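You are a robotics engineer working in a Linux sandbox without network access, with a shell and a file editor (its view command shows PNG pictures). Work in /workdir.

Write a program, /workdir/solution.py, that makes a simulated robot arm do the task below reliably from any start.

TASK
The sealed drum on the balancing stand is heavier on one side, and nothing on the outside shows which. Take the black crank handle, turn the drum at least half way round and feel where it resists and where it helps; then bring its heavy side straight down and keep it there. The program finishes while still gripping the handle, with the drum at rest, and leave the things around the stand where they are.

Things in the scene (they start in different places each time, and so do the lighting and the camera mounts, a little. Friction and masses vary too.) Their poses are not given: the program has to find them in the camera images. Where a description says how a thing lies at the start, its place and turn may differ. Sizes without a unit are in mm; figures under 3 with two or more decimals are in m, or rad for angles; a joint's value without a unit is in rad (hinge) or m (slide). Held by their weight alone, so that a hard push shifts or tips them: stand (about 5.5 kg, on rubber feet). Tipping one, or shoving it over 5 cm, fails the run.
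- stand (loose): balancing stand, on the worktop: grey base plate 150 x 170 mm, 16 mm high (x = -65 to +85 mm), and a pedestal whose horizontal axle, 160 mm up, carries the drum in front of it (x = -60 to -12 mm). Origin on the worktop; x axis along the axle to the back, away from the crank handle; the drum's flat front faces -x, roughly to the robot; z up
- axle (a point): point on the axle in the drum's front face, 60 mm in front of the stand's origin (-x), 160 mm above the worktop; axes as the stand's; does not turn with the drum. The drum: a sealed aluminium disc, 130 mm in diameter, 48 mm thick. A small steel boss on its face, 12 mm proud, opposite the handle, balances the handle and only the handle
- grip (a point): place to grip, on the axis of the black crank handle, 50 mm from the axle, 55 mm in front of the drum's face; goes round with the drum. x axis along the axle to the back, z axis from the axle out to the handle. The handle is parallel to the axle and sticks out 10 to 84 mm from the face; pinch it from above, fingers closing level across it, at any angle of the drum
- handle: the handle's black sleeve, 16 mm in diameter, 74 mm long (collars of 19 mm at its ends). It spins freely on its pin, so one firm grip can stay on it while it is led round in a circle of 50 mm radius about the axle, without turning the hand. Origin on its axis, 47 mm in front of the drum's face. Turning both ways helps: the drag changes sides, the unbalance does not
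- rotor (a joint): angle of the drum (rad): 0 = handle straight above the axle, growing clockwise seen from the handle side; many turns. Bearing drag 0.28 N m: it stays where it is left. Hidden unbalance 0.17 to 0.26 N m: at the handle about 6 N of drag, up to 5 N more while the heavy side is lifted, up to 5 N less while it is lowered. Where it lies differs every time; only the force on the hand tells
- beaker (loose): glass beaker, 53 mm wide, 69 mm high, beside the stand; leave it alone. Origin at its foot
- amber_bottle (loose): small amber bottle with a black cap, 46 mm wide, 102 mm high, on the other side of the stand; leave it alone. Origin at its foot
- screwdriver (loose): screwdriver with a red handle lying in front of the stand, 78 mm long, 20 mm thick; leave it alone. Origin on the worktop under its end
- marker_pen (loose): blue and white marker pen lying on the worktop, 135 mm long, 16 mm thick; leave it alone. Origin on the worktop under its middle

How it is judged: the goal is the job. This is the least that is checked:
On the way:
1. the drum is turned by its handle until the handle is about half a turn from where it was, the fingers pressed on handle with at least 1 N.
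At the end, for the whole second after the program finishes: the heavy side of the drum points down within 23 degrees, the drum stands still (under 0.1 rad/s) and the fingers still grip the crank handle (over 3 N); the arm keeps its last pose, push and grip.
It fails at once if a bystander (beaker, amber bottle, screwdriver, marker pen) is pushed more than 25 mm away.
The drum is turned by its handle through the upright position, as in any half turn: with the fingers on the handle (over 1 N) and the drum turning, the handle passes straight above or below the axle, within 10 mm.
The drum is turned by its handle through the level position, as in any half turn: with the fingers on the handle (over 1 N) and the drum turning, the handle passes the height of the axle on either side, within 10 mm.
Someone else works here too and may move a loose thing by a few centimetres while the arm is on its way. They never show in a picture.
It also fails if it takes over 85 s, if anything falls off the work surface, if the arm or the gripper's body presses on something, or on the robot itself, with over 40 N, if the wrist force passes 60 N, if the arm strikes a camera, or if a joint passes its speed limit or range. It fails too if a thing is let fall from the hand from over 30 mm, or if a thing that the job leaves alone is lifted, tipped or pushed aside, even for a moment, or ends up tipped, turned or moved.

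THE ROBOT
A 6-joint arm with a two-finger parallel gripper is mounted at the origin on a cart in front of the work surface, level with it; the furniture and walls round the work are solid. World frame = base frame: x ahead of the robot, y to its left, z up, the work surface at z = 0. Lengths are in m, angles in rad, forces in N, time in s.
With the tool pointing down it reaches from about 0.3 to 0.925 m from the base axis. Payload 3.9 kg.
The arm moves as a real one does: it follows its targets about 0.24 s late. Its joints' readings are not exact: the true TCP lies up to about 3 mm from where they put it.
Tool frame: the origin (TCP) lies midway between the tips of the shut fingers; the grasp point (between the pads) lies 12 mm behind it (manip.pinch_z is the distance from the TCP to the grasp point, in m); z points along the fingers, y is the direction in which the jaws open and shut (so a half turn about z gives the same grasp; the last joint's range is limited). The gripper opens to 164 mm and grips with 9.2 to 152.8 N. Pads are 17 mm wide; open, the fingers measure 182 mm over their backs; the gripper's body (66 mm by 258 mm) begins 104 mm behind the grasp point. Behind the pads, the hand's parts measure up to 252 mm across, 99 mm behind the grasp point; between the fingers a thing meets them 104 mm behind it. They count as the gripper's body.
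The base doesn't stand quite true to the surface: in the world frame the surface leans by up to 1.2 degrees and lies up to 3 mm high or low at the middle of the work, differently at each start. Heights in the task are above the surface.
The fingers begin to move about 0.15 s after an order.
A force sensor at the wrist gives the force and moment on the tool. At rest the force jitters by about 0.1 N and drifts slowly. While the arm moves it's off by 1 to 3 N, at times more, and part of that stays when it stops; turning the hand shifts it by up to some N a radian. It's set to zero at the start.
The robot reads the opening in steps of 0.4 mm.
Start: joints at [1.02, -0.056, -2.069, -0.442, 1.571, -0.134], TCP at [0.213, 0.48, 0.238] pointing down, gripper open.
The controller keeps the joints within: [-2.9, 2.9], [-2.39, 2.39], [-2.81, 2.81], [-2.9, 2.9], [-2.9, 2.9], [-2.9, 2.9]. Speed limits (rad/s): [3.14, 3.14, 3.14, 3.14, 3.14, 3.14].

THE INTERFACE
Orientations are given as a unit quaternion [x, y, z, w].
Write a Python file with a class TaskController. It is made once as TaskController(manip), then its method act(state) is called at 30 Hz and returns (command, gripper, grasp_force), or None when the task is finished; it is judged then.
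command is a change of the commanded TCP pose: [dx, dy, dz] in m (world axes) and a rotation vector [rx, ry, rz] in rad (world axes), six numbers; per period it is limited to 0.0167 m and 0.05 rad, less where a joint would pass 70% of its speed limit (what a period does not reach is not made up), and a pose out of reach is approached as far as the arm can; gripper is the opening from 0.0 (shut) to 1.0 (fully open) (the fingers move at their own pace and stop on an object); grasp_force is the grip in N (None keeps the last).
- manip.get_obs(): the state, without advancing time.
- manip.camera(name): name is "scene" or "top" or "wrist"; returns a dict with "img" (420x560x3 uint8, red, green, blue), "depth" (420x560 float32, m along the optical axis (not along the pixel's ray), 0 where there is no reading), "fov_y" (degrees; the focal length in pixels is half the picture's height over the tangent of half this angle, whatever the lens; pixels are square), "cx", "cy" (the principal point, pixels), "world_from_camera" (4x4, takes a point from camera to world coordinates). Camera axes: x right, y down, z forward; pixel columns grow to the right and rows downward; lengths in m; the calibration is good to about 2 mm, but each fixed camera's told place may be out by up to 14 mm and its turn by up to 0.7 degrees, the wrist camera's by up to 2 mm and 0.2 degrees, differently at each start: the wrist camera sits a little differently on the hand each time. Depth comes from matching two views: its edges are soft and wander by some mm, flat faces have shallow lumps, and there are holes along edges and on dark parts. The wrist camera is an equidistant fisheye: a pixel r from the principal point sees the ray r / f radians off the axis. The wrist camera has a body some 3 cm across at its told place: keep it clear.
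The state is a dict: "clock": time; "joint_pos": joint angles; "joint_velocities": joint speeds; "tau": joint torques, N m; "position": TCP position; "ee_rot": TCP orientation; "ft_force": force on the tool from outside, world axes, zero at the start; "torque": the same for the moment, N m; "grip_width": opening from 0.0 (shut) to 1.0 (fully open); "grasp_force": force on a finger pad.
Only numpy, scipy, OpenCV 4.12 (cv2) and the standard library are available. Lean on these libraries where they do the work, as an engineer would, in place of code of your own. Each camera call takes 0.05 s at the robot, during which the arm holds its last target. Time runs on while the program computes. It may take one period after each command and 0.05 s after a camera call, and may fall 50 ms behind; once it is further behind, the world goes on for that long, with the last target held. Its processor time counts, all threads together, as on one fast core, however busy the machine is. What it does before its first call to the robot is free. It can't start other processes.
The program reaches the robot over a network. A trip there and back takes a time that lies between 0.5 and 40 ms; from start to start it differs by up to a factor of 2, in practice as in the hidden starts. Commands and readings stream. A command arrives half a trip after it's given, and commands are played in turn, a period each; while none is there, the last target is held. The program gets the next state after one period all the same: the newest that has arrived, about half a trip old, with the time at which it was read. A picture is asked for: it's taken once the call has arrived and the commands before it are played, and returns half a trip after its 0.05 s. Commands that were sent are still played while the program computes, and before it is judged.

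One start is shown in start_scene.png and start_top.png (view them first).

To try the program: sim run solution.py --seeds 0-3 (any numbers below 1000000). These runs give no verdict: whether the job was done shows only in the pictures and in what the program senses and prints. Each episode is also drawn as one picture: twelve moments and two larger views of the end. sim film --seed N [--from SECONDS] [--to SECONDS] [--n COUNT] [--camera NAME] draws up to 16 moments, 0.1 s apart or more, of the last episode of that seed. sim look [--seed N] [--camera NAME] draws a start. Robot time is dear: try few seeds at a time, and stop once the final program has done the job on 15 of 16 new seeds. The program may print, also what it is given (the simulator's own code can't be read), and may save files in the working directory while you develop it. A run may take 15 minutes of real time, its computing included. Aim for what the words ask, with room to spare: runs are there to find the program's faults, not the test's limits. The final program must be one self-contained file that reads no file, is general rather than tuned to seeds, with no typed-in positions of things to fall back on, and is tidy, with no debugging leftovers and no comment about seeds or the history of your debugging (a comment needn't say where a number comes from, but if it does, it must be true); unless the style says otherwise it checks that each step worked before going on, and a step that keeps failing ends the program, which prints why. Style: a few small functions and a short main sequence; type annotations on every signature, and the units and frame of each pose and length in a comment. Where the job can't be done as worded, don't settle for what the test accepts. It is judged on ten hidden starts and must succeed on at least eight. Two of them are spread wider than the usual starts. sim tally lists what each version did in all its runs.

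View /workdir/start_scene.png

View /workdir/start_top.png

```bash
cd /workdir; ls -la; sim --help; sim run --help; sim look --help; sim film --help; nproc; python3 -c "import matplotlib; print(matplotlib.__version__)"
```

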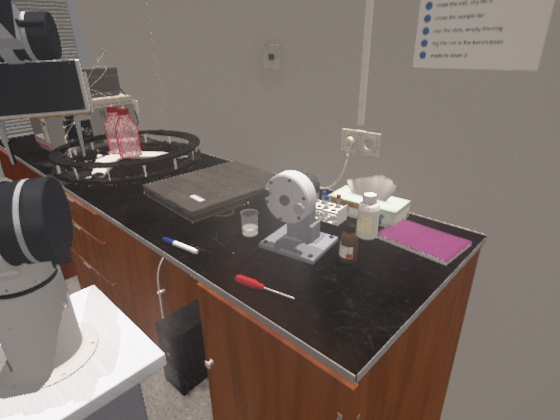

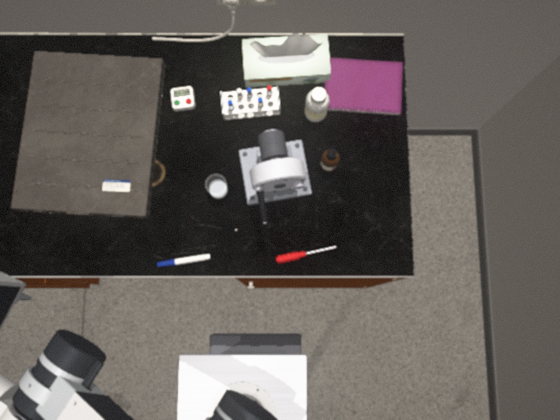

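```text
total 708
drwxr-xr-x  3 agent agent   4096 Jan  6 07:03 .
drwxr-xr-x 23 root  root    4096 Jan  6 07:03 ..
drwxr-xr-x  2 agent agent   4096 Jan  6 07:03 pics
-rw-r--r--  1 agent agent 327761 Jan  1  1970 start_scene.png
-rw-r--r--  1 agent agent 378281 Jan  1  1970 start_top.png
usage: sim [-h] {run,look,film,tally} ...

positional arguments:
  {run,look,film,tally}

options:
  -h, --help            show this help message and exit
usage: sim run [-h] [--seeds SEEDS] [--film] program

positional arguments:
  program

options:
  -h, --help     show this help message and exit
  --seeds SEEDS
  --film
usage: sim look [-h] [--seed SEED] [--camera CAMERA]

options:
  -h, --help       show this help message and exit
  --seed SEED
  --camera CAMERA
usage: sim film [-h] [--seed SEED] [--from START] [--to STOP] [--n N]
                [--camera CAMERA]

options:
  -h, --help       show this help message and exit
  --seed SEED
  --from START
  --to STOP
  --n N
  --camera CAMERA
4
Traceback (most recent call last):
  File "<string>", line 1, in <module>
    import matplotlib; print(matplotlib.__version__)
    ^^^^^^^^^^^^^^^^^
ModuleNotFoundError: No module named 'matplotlib'
```

```bash
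cd /workdir; mkdir -p dev; cat > dev/probe0.py <<'E'
import numpy as np, pickle, time, os
class TaskController:
    def __init__(s, m):
        s.m=m; print([a for a in dir(m) if not a.startswith('_')], m.pinch_z)
    def act(s, st):
        d={n:s.m.camera(n) for n in ('scene','top','wrist')}
        d['st']=st
        print(st)
        for n in ('scene','top','wrist'): print(n,{k:v for k,v in d[n].items() if k not in('img','depth')})
        pickle.dump(d,open('/workdir/dev/p0_%d.pkl'%(time.time()*1000),'wb'))
        return None
E
sim run dev/probe0.py --seeds 0-3; ls dev pics
```

```text
seed 0: ran (1.56 s)
  peaks (forces smoothed over 0.04 s; joint_speed as a share of its limit): {'wrist_N': 0.04, 'joint_speed': 0.0}
  printed:
    ['MotionError', 'camera', 'get_obs', 'pinch_z'] 0.0115
    {'clock': 0.0, 'joint_pos': array([ 1.01977379, -0.05624733, -2.06890902, -0.4413653 ,  1.57080137,
           -0.13427139]), 'joint_velocities': array([ 0.00059516, -0.000816  , -0.00067114, -0.00026659, -0.00112122,
           -0.00023664]), 'tau': array([-7.94502150e-02, -3.14186154e+01,  3.31367645e+01, -7.79302897e+00,
           -1.34344512e-02,  5.63485363e-03]), 'position': array([0.21249561, 0.47993777, 0.23837009]), 'ee_rot': array([ 8.38090606e-01,  5.45531002e-01, -2.27005418e-04,  1.04841865e-04]), 'ft_force': array([0., 0., 0.]), 'torque': array([-5.19305724e-05, -7.30679744e-04,  4.41995776e-04]), 'grasp_force': 0.0, 'grip_width': 0.9994879921979763}
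    scene {'fov_y': 58.46688857698325, 'cx': 269.2601203596078, 'cy': 209.9116990131596, 'world_from_camera': array([[ 0.69985861, -0.30145473,  0.64755152, -0.06799737],
           [-0.71289305, -0.23829679,  0.65954388, -0.67865321],
           [-0.04451318, -0.92322245, -0.38167904,  0.48304041],
           [ 0.        ,  0.        ,  0.        ,  1.        ]])}
    top {'fov_y': 41.44849470234497, 'cx': 282.0066997582209, 'cy': 206.89900528649065, 'world_from_camera': array([[-0.0030956 , -0.98452015,  0.17524409,  0.2982894 ],
           [-0.99995091,  0.00469704,  0.00872427, -0.07646948],
           [-0.00941235, -0.17520848, -0.98448636,  1.44075424],
           [ 0.        ,  0.        ,  0.        ,  1.        ]])}
    wrist {'fov_y': 65.70646984690485, 'cx': 276.2519017678082, 'cy': 210.5889273866192, 'world_from_camera': array([[ 9.14309531e-01, -3.97592065e-01, -7.71921780e-02,
             2.50216461e-01],
           [-4.05014962e-01, -8.97085540e-01, -1.76636388e-01,
             5.35593041e-01],
           [ 9.81239590e-04,  1.92764320e-01, -9.81244594e-01,
             4.72055033e-01],
           [ 0.00000000e+00,  0.00000000e+00,  0.00000000e+00,
             1.00000000e+00]])}
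seed 1: ran (1.57 s)
  peaks (forces smoothed over 0.04 s; joint_speed as a share of its limit): {'wrist_N': 0.05, 'joint_speed': 0.0}
  printed:
    ['MotionError', 'camera', 'get_obs', 'pinch_z'] 0.0115
    {'clock': 0.0, 'joint_pos': array([ 1.01981159, -0.056209  , -2.06954087, -0.44139866,  1.57081416,
           -0.13418345]), 'joint_velocities': array([-0.0002089 , -0.00046197, -0.00195826, -0.00178152,  0.00081473,
            0.00099197]), 'tau': array([-4.40642478e-01, -3.06491942e+01,  2.97006405e+01, -7.84172363e+00,
           -2.02689430e-02,  1.31073730e-02]), 'position': array([0.21232738, 0.479709  , 0.23801399]), 'ee_rot': array([ 8.38104175e-01,  5.45509916e-01, -5.17435327e-04,  2.35513031e-04]), 'ft_force': array([0., 0., 0.]), 'torque': array([0.00846899, 0.00564567, 0.00319121]), 'grasp_force': 0.0, 'grip_width': 0.9994879921979763}
    scene {'fov_y': 58.46688857698325, 'cx': 269.2601203596078, 'cy': 209.9116990131596, 'world_from_camera': array([[ 0.70422329, -0.29357743,  0.64643781, -0.04047563],
           [-0.70979707, -0.27053752,  0.65038263, -0.65198694],
           [-0.01605198, -0.91685426, -0.39889922,  0.49157012],
           [ 0.        ,  0.        ,  0.        ,  1.        ]])}
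    top {'fov_y': 41.44849470234497, 'cx': 282.0066997582209, 'cy': 206.89900528649065, 'world_from_camera': array([[-1.88213500e-02, -9.90571881e-01,  1.35694894e-01,
             3.11331047e-01],
           [-9.99822862e-01,  1.86501295e-02, -2.53305178e-03,
            -6.65384260e-02],
           [-2.15574868e-05, -1.35718533e-01, -9.90747435e-01,
             1.43048006e+00],
           [ 0.00000000e+00,  0.00000000e+00,  0.00000000e+00,
             1.00000000e+00]])}
    wrist {'fov_y': 65.70646984690485, 'cx': 276.2519017678082, 'cy': 210.5889273866192, 'world_from_camera': array([[ 9.14311732e-01, -3.97524195e-01, -7.75149708e-02,
             2.50140743e-01],
           [-4.05010193e-01, -8.96985037e-01, -1.77156953e-01,
             5.35475148e-01],
           [ 8.94406079e-04,  1.93371033e-01, -9.81125294e-01,
             4.71673988e-01],
           [ 0.00000000e+00,  0.00000000e+00,  0.00000000e+00,
             1.00000000e+00]])}
seed 2: ran (1.57 s)
  peaks (forces smoothed over 0.04 s; joint_speed as a share of its limit): {'wrist_N': 0.04, 'joint_speed': 0.0}
  printed:
    ['MotionError', 'camera', 'get_obs', 'pinch_z'] 0.0115
    {'clock': 0.0, 'joint_pos': array([ 1.01985062, -0.05621845, -2.0695131 , -0.44137281,  1.57077381,
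           -0.13415686]), 'joint_velocities': array([-0.00040908, -0.00114083,  0.00077458, -0.00023258,  0.0007035 ,
           -0.00068661]), 'tau': array([ 9.30729866e-03, -3.16228524e+01,  2.93849298e+01, -7.77378798e+00,
           -6.53363812e-03, -1.01633357e-02]), 'position': array([0.21232185, 0.47971523, 0.23802826]), 'ee_rot': array([ 8.38100778e-01,  5.45515142e-01, -5.03644110e-04,  2.51320908e-04]), 'ft_force': array([0., 0., 0.]), 'torque': array([-0.00013001,  0.00123036,  0.00092781]), 'grasp_force': 0.0, 'grip_width': 0.9994879921979763}
    scene {'fov_y': 58.46688857698325, 'cx': 269.2601203596078, 'cy': 209.9116990131596, 'world_from_camera': array([[ 0.70628555, -0.27752275,  0.65126173, -0.0770942 ],
           [-0.707876  , -0.26581005,  0.65441316, -0.67378075],
           [-0.00850263, -0.92321511, -0.38418949,  0.47657962],
           [ 0.        ,  0.        ,  0.        ,  1.        ]])}
    top {'fov_y': 41.44849470234497, 'cx': 282.0066997582209, 'cy': 206.89900528649065, 'world_from_camera': array([[-0.03023245, -0.98347526,  0.17850046,  0.27580603],
           [-0.99925603,  0.03401609,  0.01817376, -0.09976956],
           [-0.02394534, -0.17781822, -0.98377198,  1.46328655],
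           [ 0.        ,  0.        ,  0.        ,  1.        ]])}
    wrist {'fov_y': 65.70646984690485, 'cx': 276.2519017678082, 'cy': 210.5889273866192, 'world_from_camera': array([[ 9.14309210e-01, -3.97531764e-01, -7.75059063e-02,
             2.50146062e-01],
           [-4.05015875e-01, -8.96984411e-01, -1.77147133e-01,
             5.35472896e-01],
           [ 9.00022702e-04,  1.93358378e-01, -9.81127784e-01,
             4.71682401e-01],
           [ 0.00000000e+00,  0.00000000e+00,  0.00000000e+00,
             1.00000000e+00]])}
seed 3: ran (1.52 s)
  peaks (forces smoothed over 0.04 s; joint_speed as a share of its limit): {'wrist_N': 0.03, 'joint_speed': 0.0}
  printed:
    ['MotionError', 'camera', 'get_obs', 'pinch_z'] 0.0115
    {'clock': 0.0, 'joint_pos': array([ 1.01981221, -0.0559642 , -2.0695447 , -0.44137738,  1.57084712,
           -0.13420095]), 'joint_velocities': array([-0.00054967,  0.00066878,  0.0003098 ,  0.00027726, -0.00035296,
           -0.00065011]), 'tau': array([ 4.93292054e-01, -2.70346464e+01,  2.93502709e+01, -7.74972492e+00,
            5.55349929e-02, -1.83534431e-03]), 'position': array([0.21230963, 0.47969995, 0.23787992]), 'ee_rot': array([ 8.38099167e-01,  5.45517452e-01, -6.46438781e-04,  2.78443930e-04]), 'ft_force': array([0., 0., 0.]), 'torque': array([-0.00666717,  0.00104426,  0.00508255]), 'grasp_force': 0.0, 'grip_width': 0.9994879921979763}
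    scene {'fov_y': 58.46688857698325, 'cx': 269.2601203596078, 'cy': 209.9116990131596, 'world_from_camera': array([[ 0.7286395 , -0.23025086,  0.64503412, -0.07282702],
           [-0.68385282, -0.29657831,  0.6666233 , -0.6563933 ],
           [ 0.03781254, -0.92683647, -0.37355637,  0.47504359],
           [ 0.        ,  0.        ,  0.        ,  1.        ]])}
    top {'fov_y': 41.44849470234497, 'cx': 282.0066997582209, 'cy': 206.89900528649065, 'world_from_camera': array([[-0.01197782, -0.98386037,  0.17853657,  0.26639596],
           [-0.99990898,  0.012894  ,  0.00397212, -0.08775744],
           [-0.00621006, -0.17847274, -0.98392526,  1.45105152],
           [ 0.        ,  0.        ,  0.        ,  1.        ]])}
    wrist {'fov_y': 65.70646984690485, 'cx': 276.2519017678082, 'cy': 210.5889273866192, 'world_from_camera': array([[ 9.14306979e-01, -3.97506817e-01, -7.76600230e-02,
             2.50181511e-01],
           [-4.05020984e-01, -8.96929993e-01, -1.77410793e-01,
             5.35525463e-01],
           [ 8.66395770e-04,  1.93661865e-01, -9.81067954e-01,
             4.71497737e-01],
           [ 0.00000000e+00,  0.00000000e+00,  0.00000000e+00,
             1.00000000e+00]])}
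4 run
dev:
p0_1799219060146.pkl
p0_1799219060608.pkl
p0_1799219060826.pkl
p0_1799219060950.pkl
probe0.py

pics:
```

```bash
cd /workdir; cat > dev/v0.py <<'E'
import pickle,glob,numpy as np,cv2
rows=[]
def cloud(c):
    f=210/np.tan(np.radians(c['fov_y'])/2)
    v,u=np.mgrid[:420,:560]
    d=c['depth']
    P=np.stack([(u-c['cx'])/f*d,(v-c['cy'])/f*d,d],-1)
    T=c['world_from_camera']
    return P@T[:3,:3].T+T[:3,3]
for fn in sorted(glob.glob('dev/p0_*.pkl')):
    d=pickle.load(open(fn,'rb'))
    r=[]
    for n,sl in (('top',np.s_[60:300,140:420]),('scene',np.s_[110:350,160:440])):
        c=d[n];P=cloud(c)
        h=cv2.applyColorMap(np.clip((P[...,2]+.02)/.27*255,0,255).astype('u1'),cv2.COLORMAP_TURBO);h[c['depth']==0]=255
        r+= [c['img'][...,::-1][sl],h[sl]]
    rows.append(np.hstack(r))
cv2.imwrite('dev/v.png',cv2.resize(np.vstack(rows),None,fx=1.6,fy=1.6,interpolation=cv2.INTER_NEAREST))
cv2.imwrite('dev/w.png',d['wrist']['img'][...,::-1])
from scipy.spatial.transform import Rotation as R
st=d['st'];Rt=R.from_quat(st['ee_rot']).as_matrix();T=d['wrist']['world_from_camera']
print(Rt, Rt.T@T[:3,:3], Rt.T@(T[:3,3]-st['position']))
E
python3 dev/v0.py
```

View /workdir/dev/v.png

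View /workdir/dev/w.png

```text
[[ 4.04837327e-01  9.14388520e-01 -6.10380028e-04]
 [ 9.14388033e-01 -4.04837751e-01 -9.59301112e-04]
 [-1.12427880e-03 -1.69763295e-04 -9.99999354e-01]] [[-1.89962240e-04 -9.81342420e-01 -1.92268093e-01]
 [ 9.99999416e-01 -3.90982776e-04  1.00758192e-03]
 [-1.06395639e-03 -1.92267789e-01  9.81341921e-01]] [ 0.06603745  0.01196019 -0.23373642]
```

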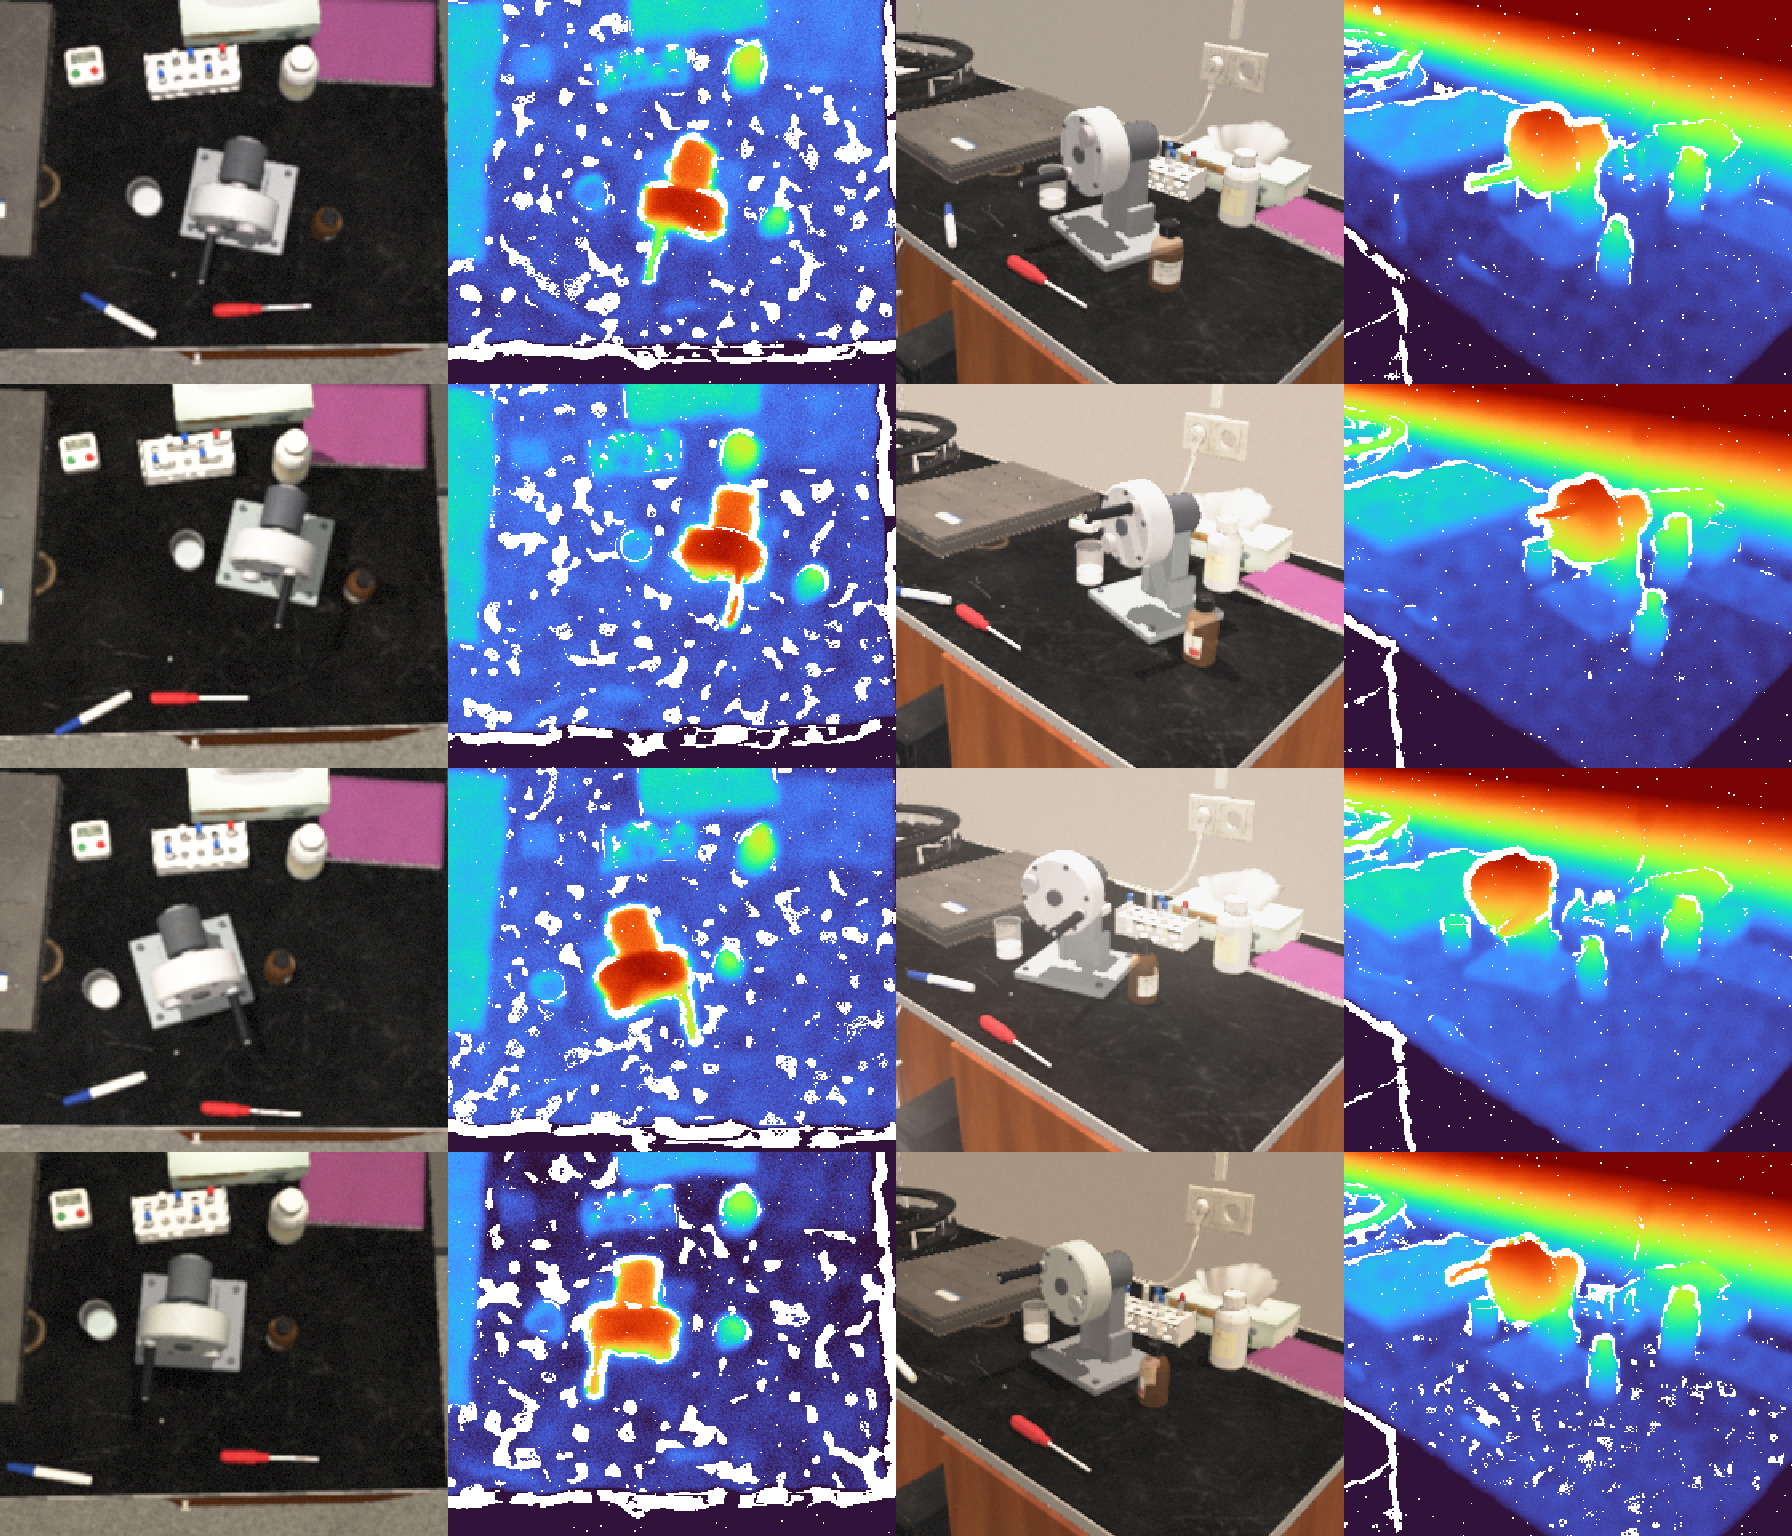

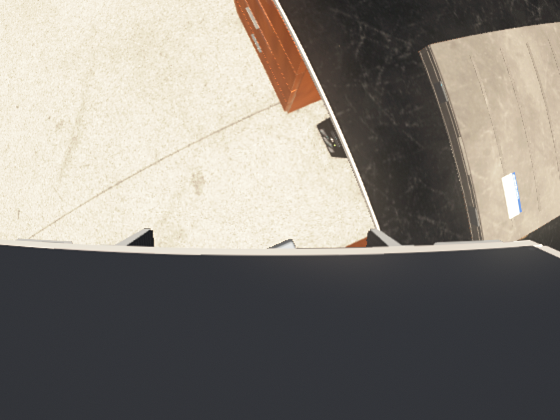

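```bash
cd /workdir; cat > dev/v1.py <<'E'
import pickle,glob,numpy as np,cv2
from scipy import ndimage as ni
exec(open('dev/v0.py').read().split('for fn')[0])
for fn in sorted(glob.glob('dev/p0_*.pkl')):
    d=pickle.load(open(fn,'rb'))
    for n in('top','scene'):
        c=d[n];P=cloud(c);ok=c['depth']>0
        r=np.hypot(P[...,0],P[...,1])
        m=ok&(P[...,2]>.12)&(r<1.1)&(P[...,0]>.2)
        L,k=ni.label(m)
        for i in range(1,k+1):
            q=P[L==i]
            if len(q)>40: print(n,len(q),q.min(0).round(3),q.max(0).round(3))
        t=P[ok&(abs(P[...,2])<.025)&(r<.9)&(P[...,0]>.45)]
        print('  table',np.median(t[:,2]).round(4))
E
python3 dev/v1.py
```

```text
top 4933 [ 0.982 -0.417  0.12 ] [1.029 0.434 0.227]
top 131 [ 0.772 -0.217  0.12 ] [ 0.806 -0.181  0.14 ]
top 1808 [ 0.503 -0.153  0.12 ] [ 0.653 -0.032  0.233]
top 1625 [0.2   0.385 0.154] [0.342 0.521 0.5  ]
top 686 [0.2   0.183 0.295] [0.231 0.353 0.595]
  table 0.0061
scene 187 [0.2   0.2   0.495] [0.246 0.308 0.568]
scene 50011 [ 0.934 -0.454  0.12 ] [1.022 0.472 0.673]
scene 2794 [0.2   0.395 0.271] [0.5   0.92  0.494]
scene 2093 [ 0.488 -0.141  0.12 ] [0.662 0.046 0.219]
scene 55 [ 0.762 -0.199  0.12 ] [ 0.806 -0.165  0.13 ]
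  table -0.0017
top 4832 [ 1.001 -0.386  0.12 ] [1.046 0.383 0.229]
top 122 [ 0.781 -0.205  0.12 ] [ 0.813 -0.17   0.137]
top 1795 [ 0.559 -0.21   0.12 ] [ 0.714 -0.083  0.239]
top 64 [ 0.504 -0.166  0.124] [ 0.541 -0.152  0.191]
top 1476 [0.201 0.396 0.237] [0.353 0.472 0.504]
top 1059 [0.2   0.181 0.495] [0.242 0.297 0.602]
  table 0.0101
scene 176 [0.2   0.197 0.51 ] [0.475 0.987 0.598]
scene 44454 [ 0.975 -0.455  0.12 ] [1.022 0.454 0.657]
scene 2915 [0.2   0.392 0.307] [0.456 0.954 0.506]
scene 2174 [ 0.481 -0.21   0.12 ] [ 0.764 -0.049  0.225]
  table 0.0008
top 5657 [ 1.006 -0.409  0.12 ] [1.041 0.384 0.226]
top 115 [ 0.775 -0.208  0.12 ] [ 0.811 -0.183  0.136]
top 2268 [ 0.48  -0.093  0.12 ] [0.674 0.054 0.241]
top 1649 [0.201 0.398 0.122] [0.36 0.55 0.5 ]
top 1317 [0.2   0.179 0.433] [0.243 0.314 0.597]
  table 0.008
scene 405 [0.2   0.179 0.519] [0.451 0.865 0.658]
scene 38551 [ 0.934 -0.413  0.12 ] [1.042 0.419 0.665]
scene 3298 [0.2   0.379 0.353] [0.505 0.88  0.523]
scene 102 [0.366 0.855 0.12 ] [0.44  1.027 0.128]
scene 1892 [ 0.471 -0.099  0.12 ] [0.706 0.061 0.236]
scene 69 [ 0.773 -0.22   0.12 ] [ 0.823 -0.178  0.133]
  table 0.007
top 139 [1.006 0.331 0.12 ] [1.023 0.427 0.14 ]
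top 110 [1.005 0.217 0.12 ] [1.021 0.301 0.134]
top 144 [ 0.98 -0.02  0.12] [1.017 0.073 0.182]
top 2127 [ 0.482 -0.074  0.12 ] [0.684 0.061 0.22 ]
top 953 [0.208 0.405 0.197] [0.327 0.479 0.478]
top 542 [0.2   0.213 0.466] [0.221 0.276 0.589]
  table -0.0066
scene 422 [0.2   0.179 0.504] [0.292 0.425 0.582]
scene 38983 [ 0.991 -0.398  0.12 ] [1.044 0.409 0.639]
scene 3426 [0.2   0.372 0.281] [0.513 0.926 0.5  ]
scene 2040 [ 0.493 -0.091  0.12 ] [0.835 0.236 0.223]
scene 56 [ 0.78  -0.209  0.12 ] [ 0.811 -0.175  0.126]
  table -0.0011
```

```bash
cd /workdir; cat > dev/lib.py <<'E'
import numpy as np, pickle, time
from scipy import ndimage as ni
from scipy.optimize import least_squares
from scipy.spatial.transform import Rotation as R
DT=1/30
def cloud(c,fish=False):
    f=210/np.tan(np.radians(c['fov_y'])/2)
    v,u=np.mgrid[:420,:560]
    x,y=(u-c['cx'])/f,(v-c['cy'])/f
    if fish:
        r=np.maximum(np.hypot(x,y),1e-9);k=np.tan(r)/r;x,y=x*k,y*k
    d=c['depth']
    P=np.stack([x*d,y*d,d],-1)
    T=c['world_from_camera']
    P=P@T[:3,:3].T+T[:3,3]
    P[d<=0]=np.nan
    return P
def cyl(q,x0,x1,r,cy=0,cz=0):
    a=np.abs(q[:,0]-(x0+x1)/2)-(x1-x0)/2;b=np.hypot(q[:,1]-cy,q[:,2]-cz)-r
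    return np.hypot(np.maximum(a,0),np.maximum(b,0))+np.minimum(np.maximum(a,b),0)
def local(P,p): return (P-p[:3])@R.from_euler('z',p[3]).as_matrix()
def body(q): return np.minimum(cyl(q,0,.048,.065),cyl(q,.048,.12,.028))
def coarse(c):
    P=cloud(c);r=np.hypot(P[...,0],P[...,1])
    L,k=ni.label((P[...,2]>.165)&(P[...,2]<.26)&(r>.3)&(r<.95)&(P[...,0]>.25))
    best=None
    for i in range(1,k+1):
        q=P[L==i]
        if not 500<len(q)<4000: continue
        q=q[::4];m=q.mean(0)
        for yaw in np.arctan2(m[1],m[0])+np.array([-.7,0,.7]):
            p0=[m[0]-.04*np.cos(yaw),m[1]-.04*np.sin(yaw),.16,yaw]
            s=least_squares(lambda p:body(local(q,p)),p0,loss='cauchy',f_scale=.004,x_scale=[1,1,1,15],max_nfev=30)
            sc=np.mean(abs(s.fun)<.005)
            if best is None or sc>best[0]: best=(sc,s.x)
    return best
def hand(yaw,tilt=0): return R.from_euler('z',yaw)*R.from_euler('y',-tilt)*R.from_euler('x',np.pi)
class Base:
    def __init__(s,m):
        s.m=m;s.g=None;s.grip=1.;s.force=40.;s.log=[];s.tag='';s.out={}
    def act(s,st):
        s.st=st
        if s.g is None:
            s.p=st['position'].copy();s.r=R.from_quat(st['ee_rot']);s.g=s.main()
        s.log.append(dict(st,tag=s.tag,cmd=s.p.copy()))
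        try: c=next(s.g)
        except StopIteration:
            s.out['log']=s.log
            pickle.dump(s.out,open('/workdir/dev/%s_%d.pkl'%(s.name,time.time()*1000),'wb'));return None
        return c,s.grip,s.force
    def step(s,p,r=None):
        r=s.r if r is None else r
        c=np.r_[p-s.p,(r*s.r.inv()).as_rotvec()];s.p=np.array(p);s.r=r
        return c
    def wait(s,t):
        for _ in range(round(t/DT)): yield np.zeros(6)
    def move(s,p,r,v=.2):
        p0,r0=s.p,s.r;w=(r*r0.inv()).as_rotvec()
        n=int(max(np.linalg.norm(p-p0)/v,np.linalg.norm(w)/.6,.5)/DT)
        for i in range(1,n+1):
            u=(1-np.cos(np.pi*i/n))/2
            yield s.step(p0+u*(p-p0),R.from_rotvec(u*w)*r0)
E
cat > dev/t1.py <<'E'
exec(open('dev/lib.py').read());import glob
for fn in sorted(glob.glob('dev/p0_*.pkl')):
    d=pickle.load(open(fn,'rb'));t=time.time();print(coarse(d['top']),time.time()-t)
E
python3 dev/t1.py
cat > dev/m1.py <<'E'
class TaskController(Base):
    name='p1'
    def main(s):
        s.out['top']=s.m.camera('top')
        sc,p=coarse(s.out['top']);print(sc,p);s.out['p']=p
        Y=R.from_euler('z',p[3]);A=np.r_[p[:2],.16]
        yield from s.move(s.p+[0,0,.1],s.r)
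        s.out['v']=[]
        for off,tilt in (([-.16,0,.12],.6),([-.16,0,.10],0.2),([-.10,0,.10],0),([-.055,0,.10],0)):
            yield from s.move(A+Y.apply(off),hand(p[3],tilt))
            yield from s.wait(.8)
            s.out['v'].append((s.m.camera('wrist'),s.st));print(s.st['clock'],s.st['position']-s.p,s.st['joint_pos'],s.st['ft_force'])
        C=A+Y.apply([-.055,0,.15])
        s.grip=.1
        yield from s.wait(2)
        for T in (10,5):
          for sg in (1,-1):
            s.tag='c%d_%d'%(T,sg);n=int(T/DT)
            for i in range(1,n+1):
                th=np.pi+sg*2*np.pi*i/n
                yield s.step(C+Y.apply([0,-.05*np.sin(th),.05*np.cos(th)]))
            s.tag='w'
            yield from s.wait(2)
E
cat dev/lib.py dev/m1.py > dev/probe1.py; sim run dev/probe1.py --seeds 0-1
```

```text
(np.float64(0.7875), array([ 0.51820086, -0.08436731,  0.16346392, -0.27627611])) 0.046600341796875
(np.float64(0.8300492610837439), array([ 0.58497292, -0.1392983 ,  0.16595869, -0.29291067])) 0.03999972343444824
(np.float64(0.8241308793456033), array([ 0.54187837, -0.02853797,  0.16880052,  0.30392958])) 0.042653799057006836
(np.float64(0.7377450980392157), array([ 0.55039292, -0.0104816 ,  0.15047266, -0.05401746])) 0.03781771659851074
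seed 0: ran (50.01 s)
  peaks (forces smoothed over 0.04 s; joint_speed as a share of its limit): {'wrist_N': 2.32, 'joint_speed': 0.42}
  printed:
    0.8428874734607219 [ 0.54213042 -0.02673538  0.16845103  0.28370992]
    4.2667 [6.89783517e-05 1.91277609e-04 1.72394433e-04] [-0.77359064 -0.81800562 -2.67874518 -0.61454207  2.08537607 -0.97134267] [ 0.40458818 -0.19918811  0.49389267]
    5.8167 [4.94866538e-05 9.03088380e-05 1.58767359e-04] [-0.4687744  -0.56254314 -2.43237165 -0.44664946  1.70748494 -0.74217996] [ 0.68673995 -0.34964154  0.05751671]
    7.2083 [-9.53406534e-06  6.38976884e-05  1.80502108e-04] [-0.27900757 -0.27626392 -2.17682367 -0.33046488  1.57106588 -0.56258692] [ 0.21884496 -0.21118365 -0.14634348]
    8.5917 [1.07628798e-05 6.76791735e-05 1.49659596e-04] [-0.22927539 -0.16490323 -2.09618973 -0.36096613  1.57086416 -0.51289091] [ 0.35654991 -0.47707618  0.05159355]
seed 1: ran (49.66 s)
  peaks (forces smoothed over 0.04 s; joint_speed as a share of its limit): {'wrist_N': 3.76, 'joint_speed': 0.4}
  printed:
    0.8188585607940446 [ 0.55292863 -0.00859242  0.15254451 -0.09515154]
    3.9083 [2.58740528e-03 5.70096323e-05 8.95788590e-03] [-0.21352996 -0.71847269 -2.80754043 -1.11506369  1.63718219 -0.09821504] [-0.95437871  0.70337813 -0.53680461]
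    5.4417 [0.00077886 0.0004289  0.00511105] [-0.17326868 -0.57195961 -2.44966648 -0.50078303  1.58620365 -0.07672451] [-0.76026537  0.08394755  0.17085435]
    6.8333 [0.00116601 0.0003431  0.00597875] [-0.15226289 -0.26440822 -2.14850899 -0.30908227  1.57063427 -0.05719836] [-0.55839656  0.37650722 -0.08905266]
    8.225 [0.00118857 0.00031859 0.00595151] [-0.14709725 -0.14635688 -2.06061532 -0.33899384  1.57061711 -0.05198516] [-0.66927639 -0.01702455  0.35766569]
seed 0 drawn, picture: /workdir/pics/film_6_0.png
seed 1 drawn, picture: /workdir/pics/film_6_1.png
2 run
```

```bash
cd /workdir; cat > dev/plot.py <<'E'
import numpy as np,cv2
COL=[(0,0,220),(0,150,0),(220,0,0),(0,150,200),(180,0,180),(100,100,100)]
def plot(x,ys,title='',w=1500,h=260,dots=False):
    im=np.full((h,w,3),255,'u1');ys=np.atleast_2d(ys);lo,hi=np.nanmin(ys),np.nanmax(ys);hi+=1e-9
    X=((x-x.min())/(np.ptp(x))*(w-70)+60).astype(int)
    for v in np.linspace(lo,hi,5):
        y=int((hi-v)/(hi-lo)*(h-40)+20);cv2.line(im,(60,y),(w,y),(220,)*3);cv2.putText(im,'%.3g'%v,(0,y),0,.4,(0,0,0))
    for v in np.linspace(x.min(),x.max(),11):
        xx=int((v-x.min())/np.ptp(x)*(w-70)+60);cv2.line(im,(xx,20),(xx,h-20),(220,)*3);cv2.putText(im,'%.3g'%v,(xx-15,h-5),0,.4,(0,0,0))
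    for y,c in zip(ys,COL):
        Y=((hi-y)/(hi-lo)*(h-40)+20).astype(int)
        if dots:
            for a,b in zip(X,Y): cv2.circle(im,(int(a),int(b)),1,c,-1)
        else: cv2.polylines(im,[np.c_[X,Y].astype('i4')],False,c)
    cv2.putText(im,title,(80,14),0,.5,(0,0,0));return im
E
cat > dev/v2.py <<'E'
exec(open('dev/lib.py').read());exec(open('dev/plot.py').read());import glob
rows=[];pl=[]
for fn in sorted(glob.glob('dev/p1_*.pkl')):
    d=pickle.load(open(fn,'rb'));a=[];b=[]
    for c,st in d['v']:
        P=cloud(c,True)
        h=cv2.applyColorMap(np.clip(np.nan_to_num(P[...,2]+.02)/.27*255,0,255).astype('u1'),cv2.COLORMAP_TURBO);h[c['depth']==0]=255
        a.append(c['img'][:270,80:480,::-1]);b.append(h[:270,80:480])
    rows+=[np.hstack(a),np.hstack(b)]
    L=d['log'];g=lambda k:np.array([l[k] for l in L]);t=g('clock')
    pl+=[plot(t,g('ft_force').T,'F'),plot(t,g('torque').T,'M',h=200),plot(t,(g('position')-g('position')[-1]).T.clip(-.12,.12),'pos',h=160)]
cv2.imwrite('dev/v.png',np.vstack(rows));cv2.imwrite('dev/w.png',np.vstack(pl))
E
python3 dev/v2.py
```

View /workdir/dev/v.png

View /workdir/dev/w.png

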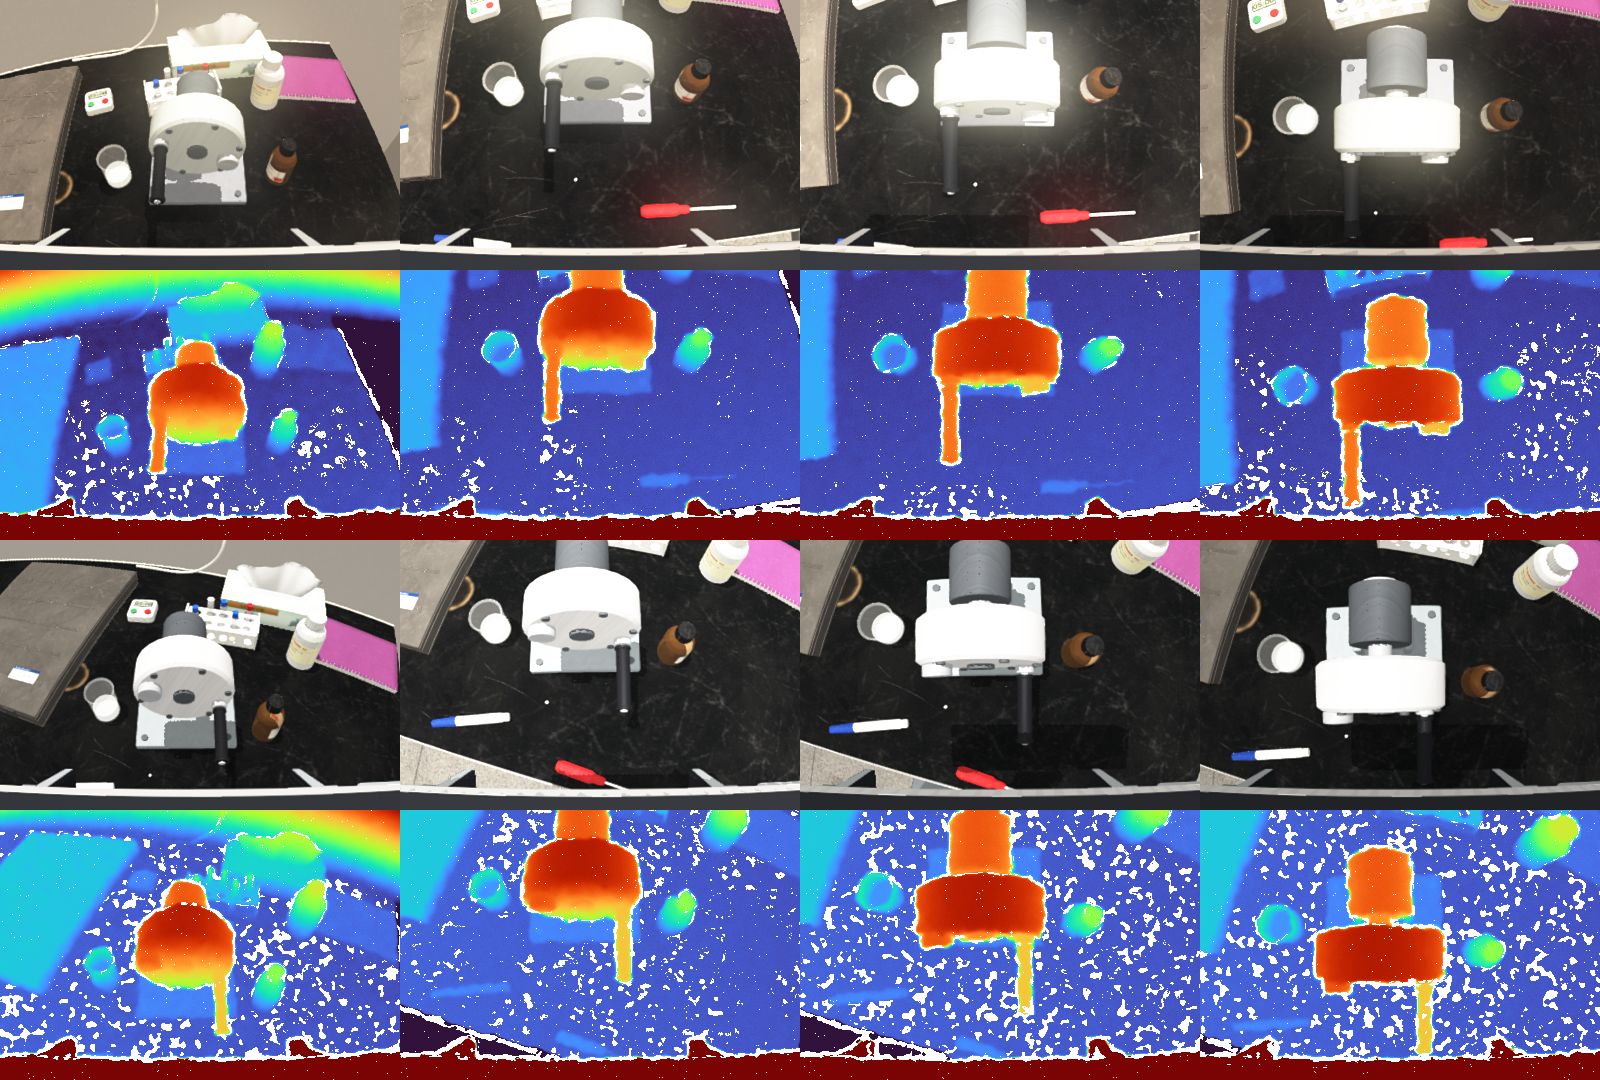

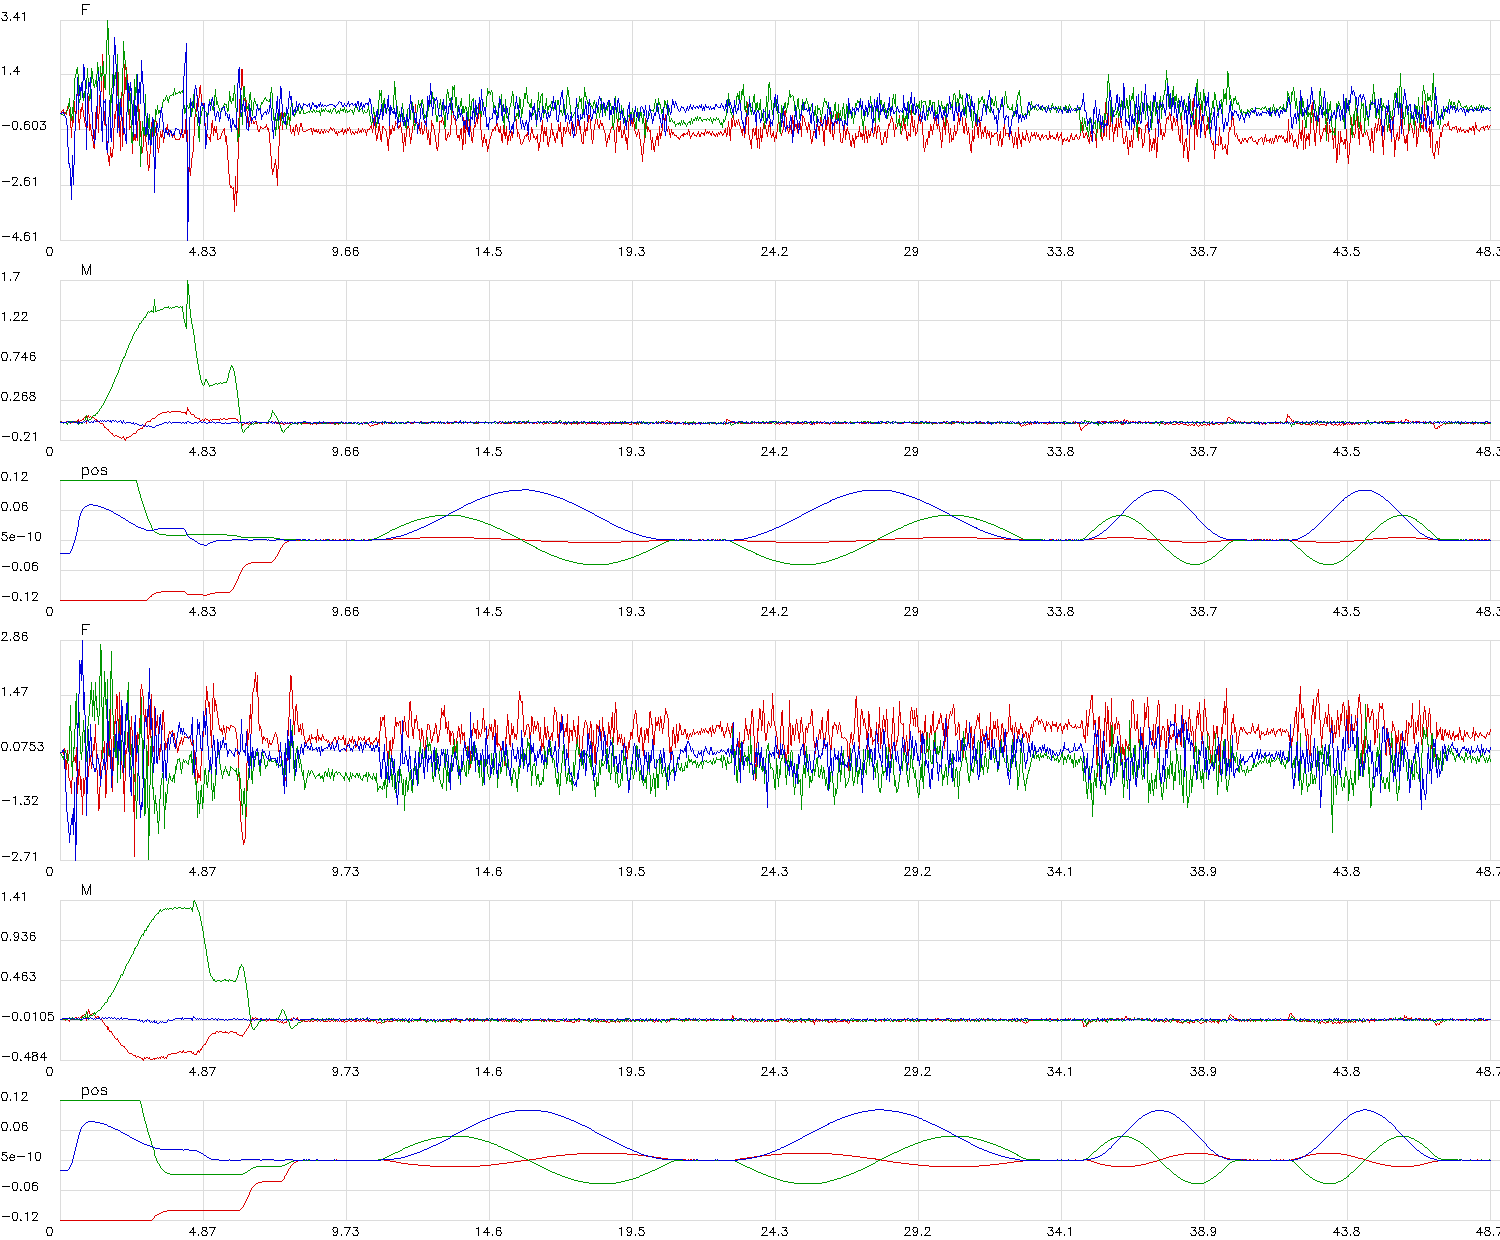

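```bash
cd /workdir; cat > dev/v3.py <<'E'
exec(open('dev/lib.py').read());exec(open('dev/plot.py').read());import glob
def model(q,th):
    y,z=-.05*np.sin(th),.05*np.cos(th)
    return np.minimum.reduce([cyl(q,0,.048,.065),cyl(q,-.084,-.0,.008,y,z),cyl(q,-.012,0,.012,-y,-z),cyl(q,.06,.12,.03)])
rows=[]
for fn in sorted(glob.glob('dev/p1_*.pkl')):
    d=pickle.load(open(fn,'rb'));print(d['p']);a=[]
    for c,st in d['v']:
        P=cloud(c,True).reshape(-1,3);P=P[np.isfinite(P[:,0])];q=local(P,d['p'])
        t=P[(abs(P[:,2])<.012)&(np.hypot(q[:,0],q[:,1])<.25)]
        pl=least_squares(lambda a:(t[::10,:2]-d['p'][:2])@a[:2]+a[2]-t[::10,2],[0,0,0],loss='cauchy',f_scale=.001).x
        m=(q[:,0]>-.11)&(q[:,0]<.14)&(np.hypot(q[:,1],q[:,2])<.085);P=P[m];q=q[m]
        h=q[q[:,0]<-.03];th=np.arctan2(-np.median(h[:,1]),np.median(h[:,2]))
        s=least_squares(lambda p:model(local(P,p),p[4]),np.r_[d['p'],th],loss='cauchy',f_scale=.0015,x_scale=[1,1,1,15,15])
        q=local(P,s.x);h=q[q[:,0]<-.025]
        print(s.x.round(4),len(P),len(h),np.mean(abs(s.fun)<.002).round(2),'table',pl.round(4))
        im=np.full((700,450,3),255,'u1')
        for k,r in zip(q,s.fun):
            col=(0,0,255) if r>.002 else (255,0,0) if r<-.002 else (0,150,0)
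            cv2.circle(im,(int(190+k[0]*2000),int(170-k[1]*2000)),0,col)
            if k[0]<.05: cv2.circle(im,(int(225-k[1]*2000),int(520-k[2]*2000)),0,col)
        cv2.circle(im,(225,520),130,(0,0,0));cv2.circle(im,(int(225+100*np.sin(s.x[4])),int(520-100*np.cos(s.x[4]))),16,(0,0,0))
        a.append(im)
    rows.append(np.hstack(a))
    L=d['log']
    for tag in ('c10_1','c10_-1','c5_1','c5_-1'):
        F=np.array([l['ft_force'] for l in L if l['tag']==tag]);print(tag,F.mean(0).round(2),F.std(0).round(2))
cv2.imwrite('dev/v.png',np.vstack(rows))
E
python3 dev/v3.py
```

View /workdir/dev/v.png

```text
[ 0.55292863 -0.00859242  0.15254451 -0.09515154]
[ 0.559  -0.0214  0.1585 -0.1009 -1.1531] 7451 549 0.78 table [-0.0199 -0.0059 -0.0008]
[ 0.5596 -0.0211  0.159  -0.1017 -1.1561] 9497 721 0.84 table [-0.0207 -0.005  -0.0002]
[ 0.56   -0.0212  0.159  -0.0973 -1.1589] 11614 856 0.87 table [-0.021  -0.0046 -0.0004]
[ 0.5619 -0.0218  0.159  -0.0923 -1.1603] 11727 818 0.88 table [-0.0201 -0.0045 -0.0005]
c10_1 [-0.67  0.17  0.01] [0.34 0.35 0.33]
c10_-1 [-0.62  0.19  0.01] [0.32 0.32 0.32]
c5_1 [-0.67  0.15  0.08] [0.46 0.47 0.45]
c5_-1 [-0.71  0.13  0.13] [0.42 0.44 0.37]
[ 0.54213042 -0.02673538  0.16845103  0.28370992]
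[ 0.5287 -0.0271  0.1654  0.2916  1.9728] 8005 505 0.78 table [-0.0047  0.0087  0.0077]
[ 0.5298 -0.0265  0.1662  0.2944  1.9739] 10377 696 0.8 table [-0.0046  0.009   0.0083]
[ 0.532  -0.0258  0.1666  0.2906  1.9822] 12512 608 0.8 table [-0.0047  0.0092  0.0084]
[ 0.5344 -0.0252  0.1667  0.2944  1.9844] 12124 663 0.81 table [-0.0043  0.009   0.0084]
c10_1 [ 0.53 -0.41 -0.16] [0.33 0.36 0.35]
c10_-1 [ 0.53 -0.34 -0.08] [0.35 0.36 0.34]
c5_1 [ 0.57 -0.42 -0.04] [0.42 0.45 0.44]
c5_-1 [ 0.69 -0.38 -0.14] [0.41 0.48 0.44]
```

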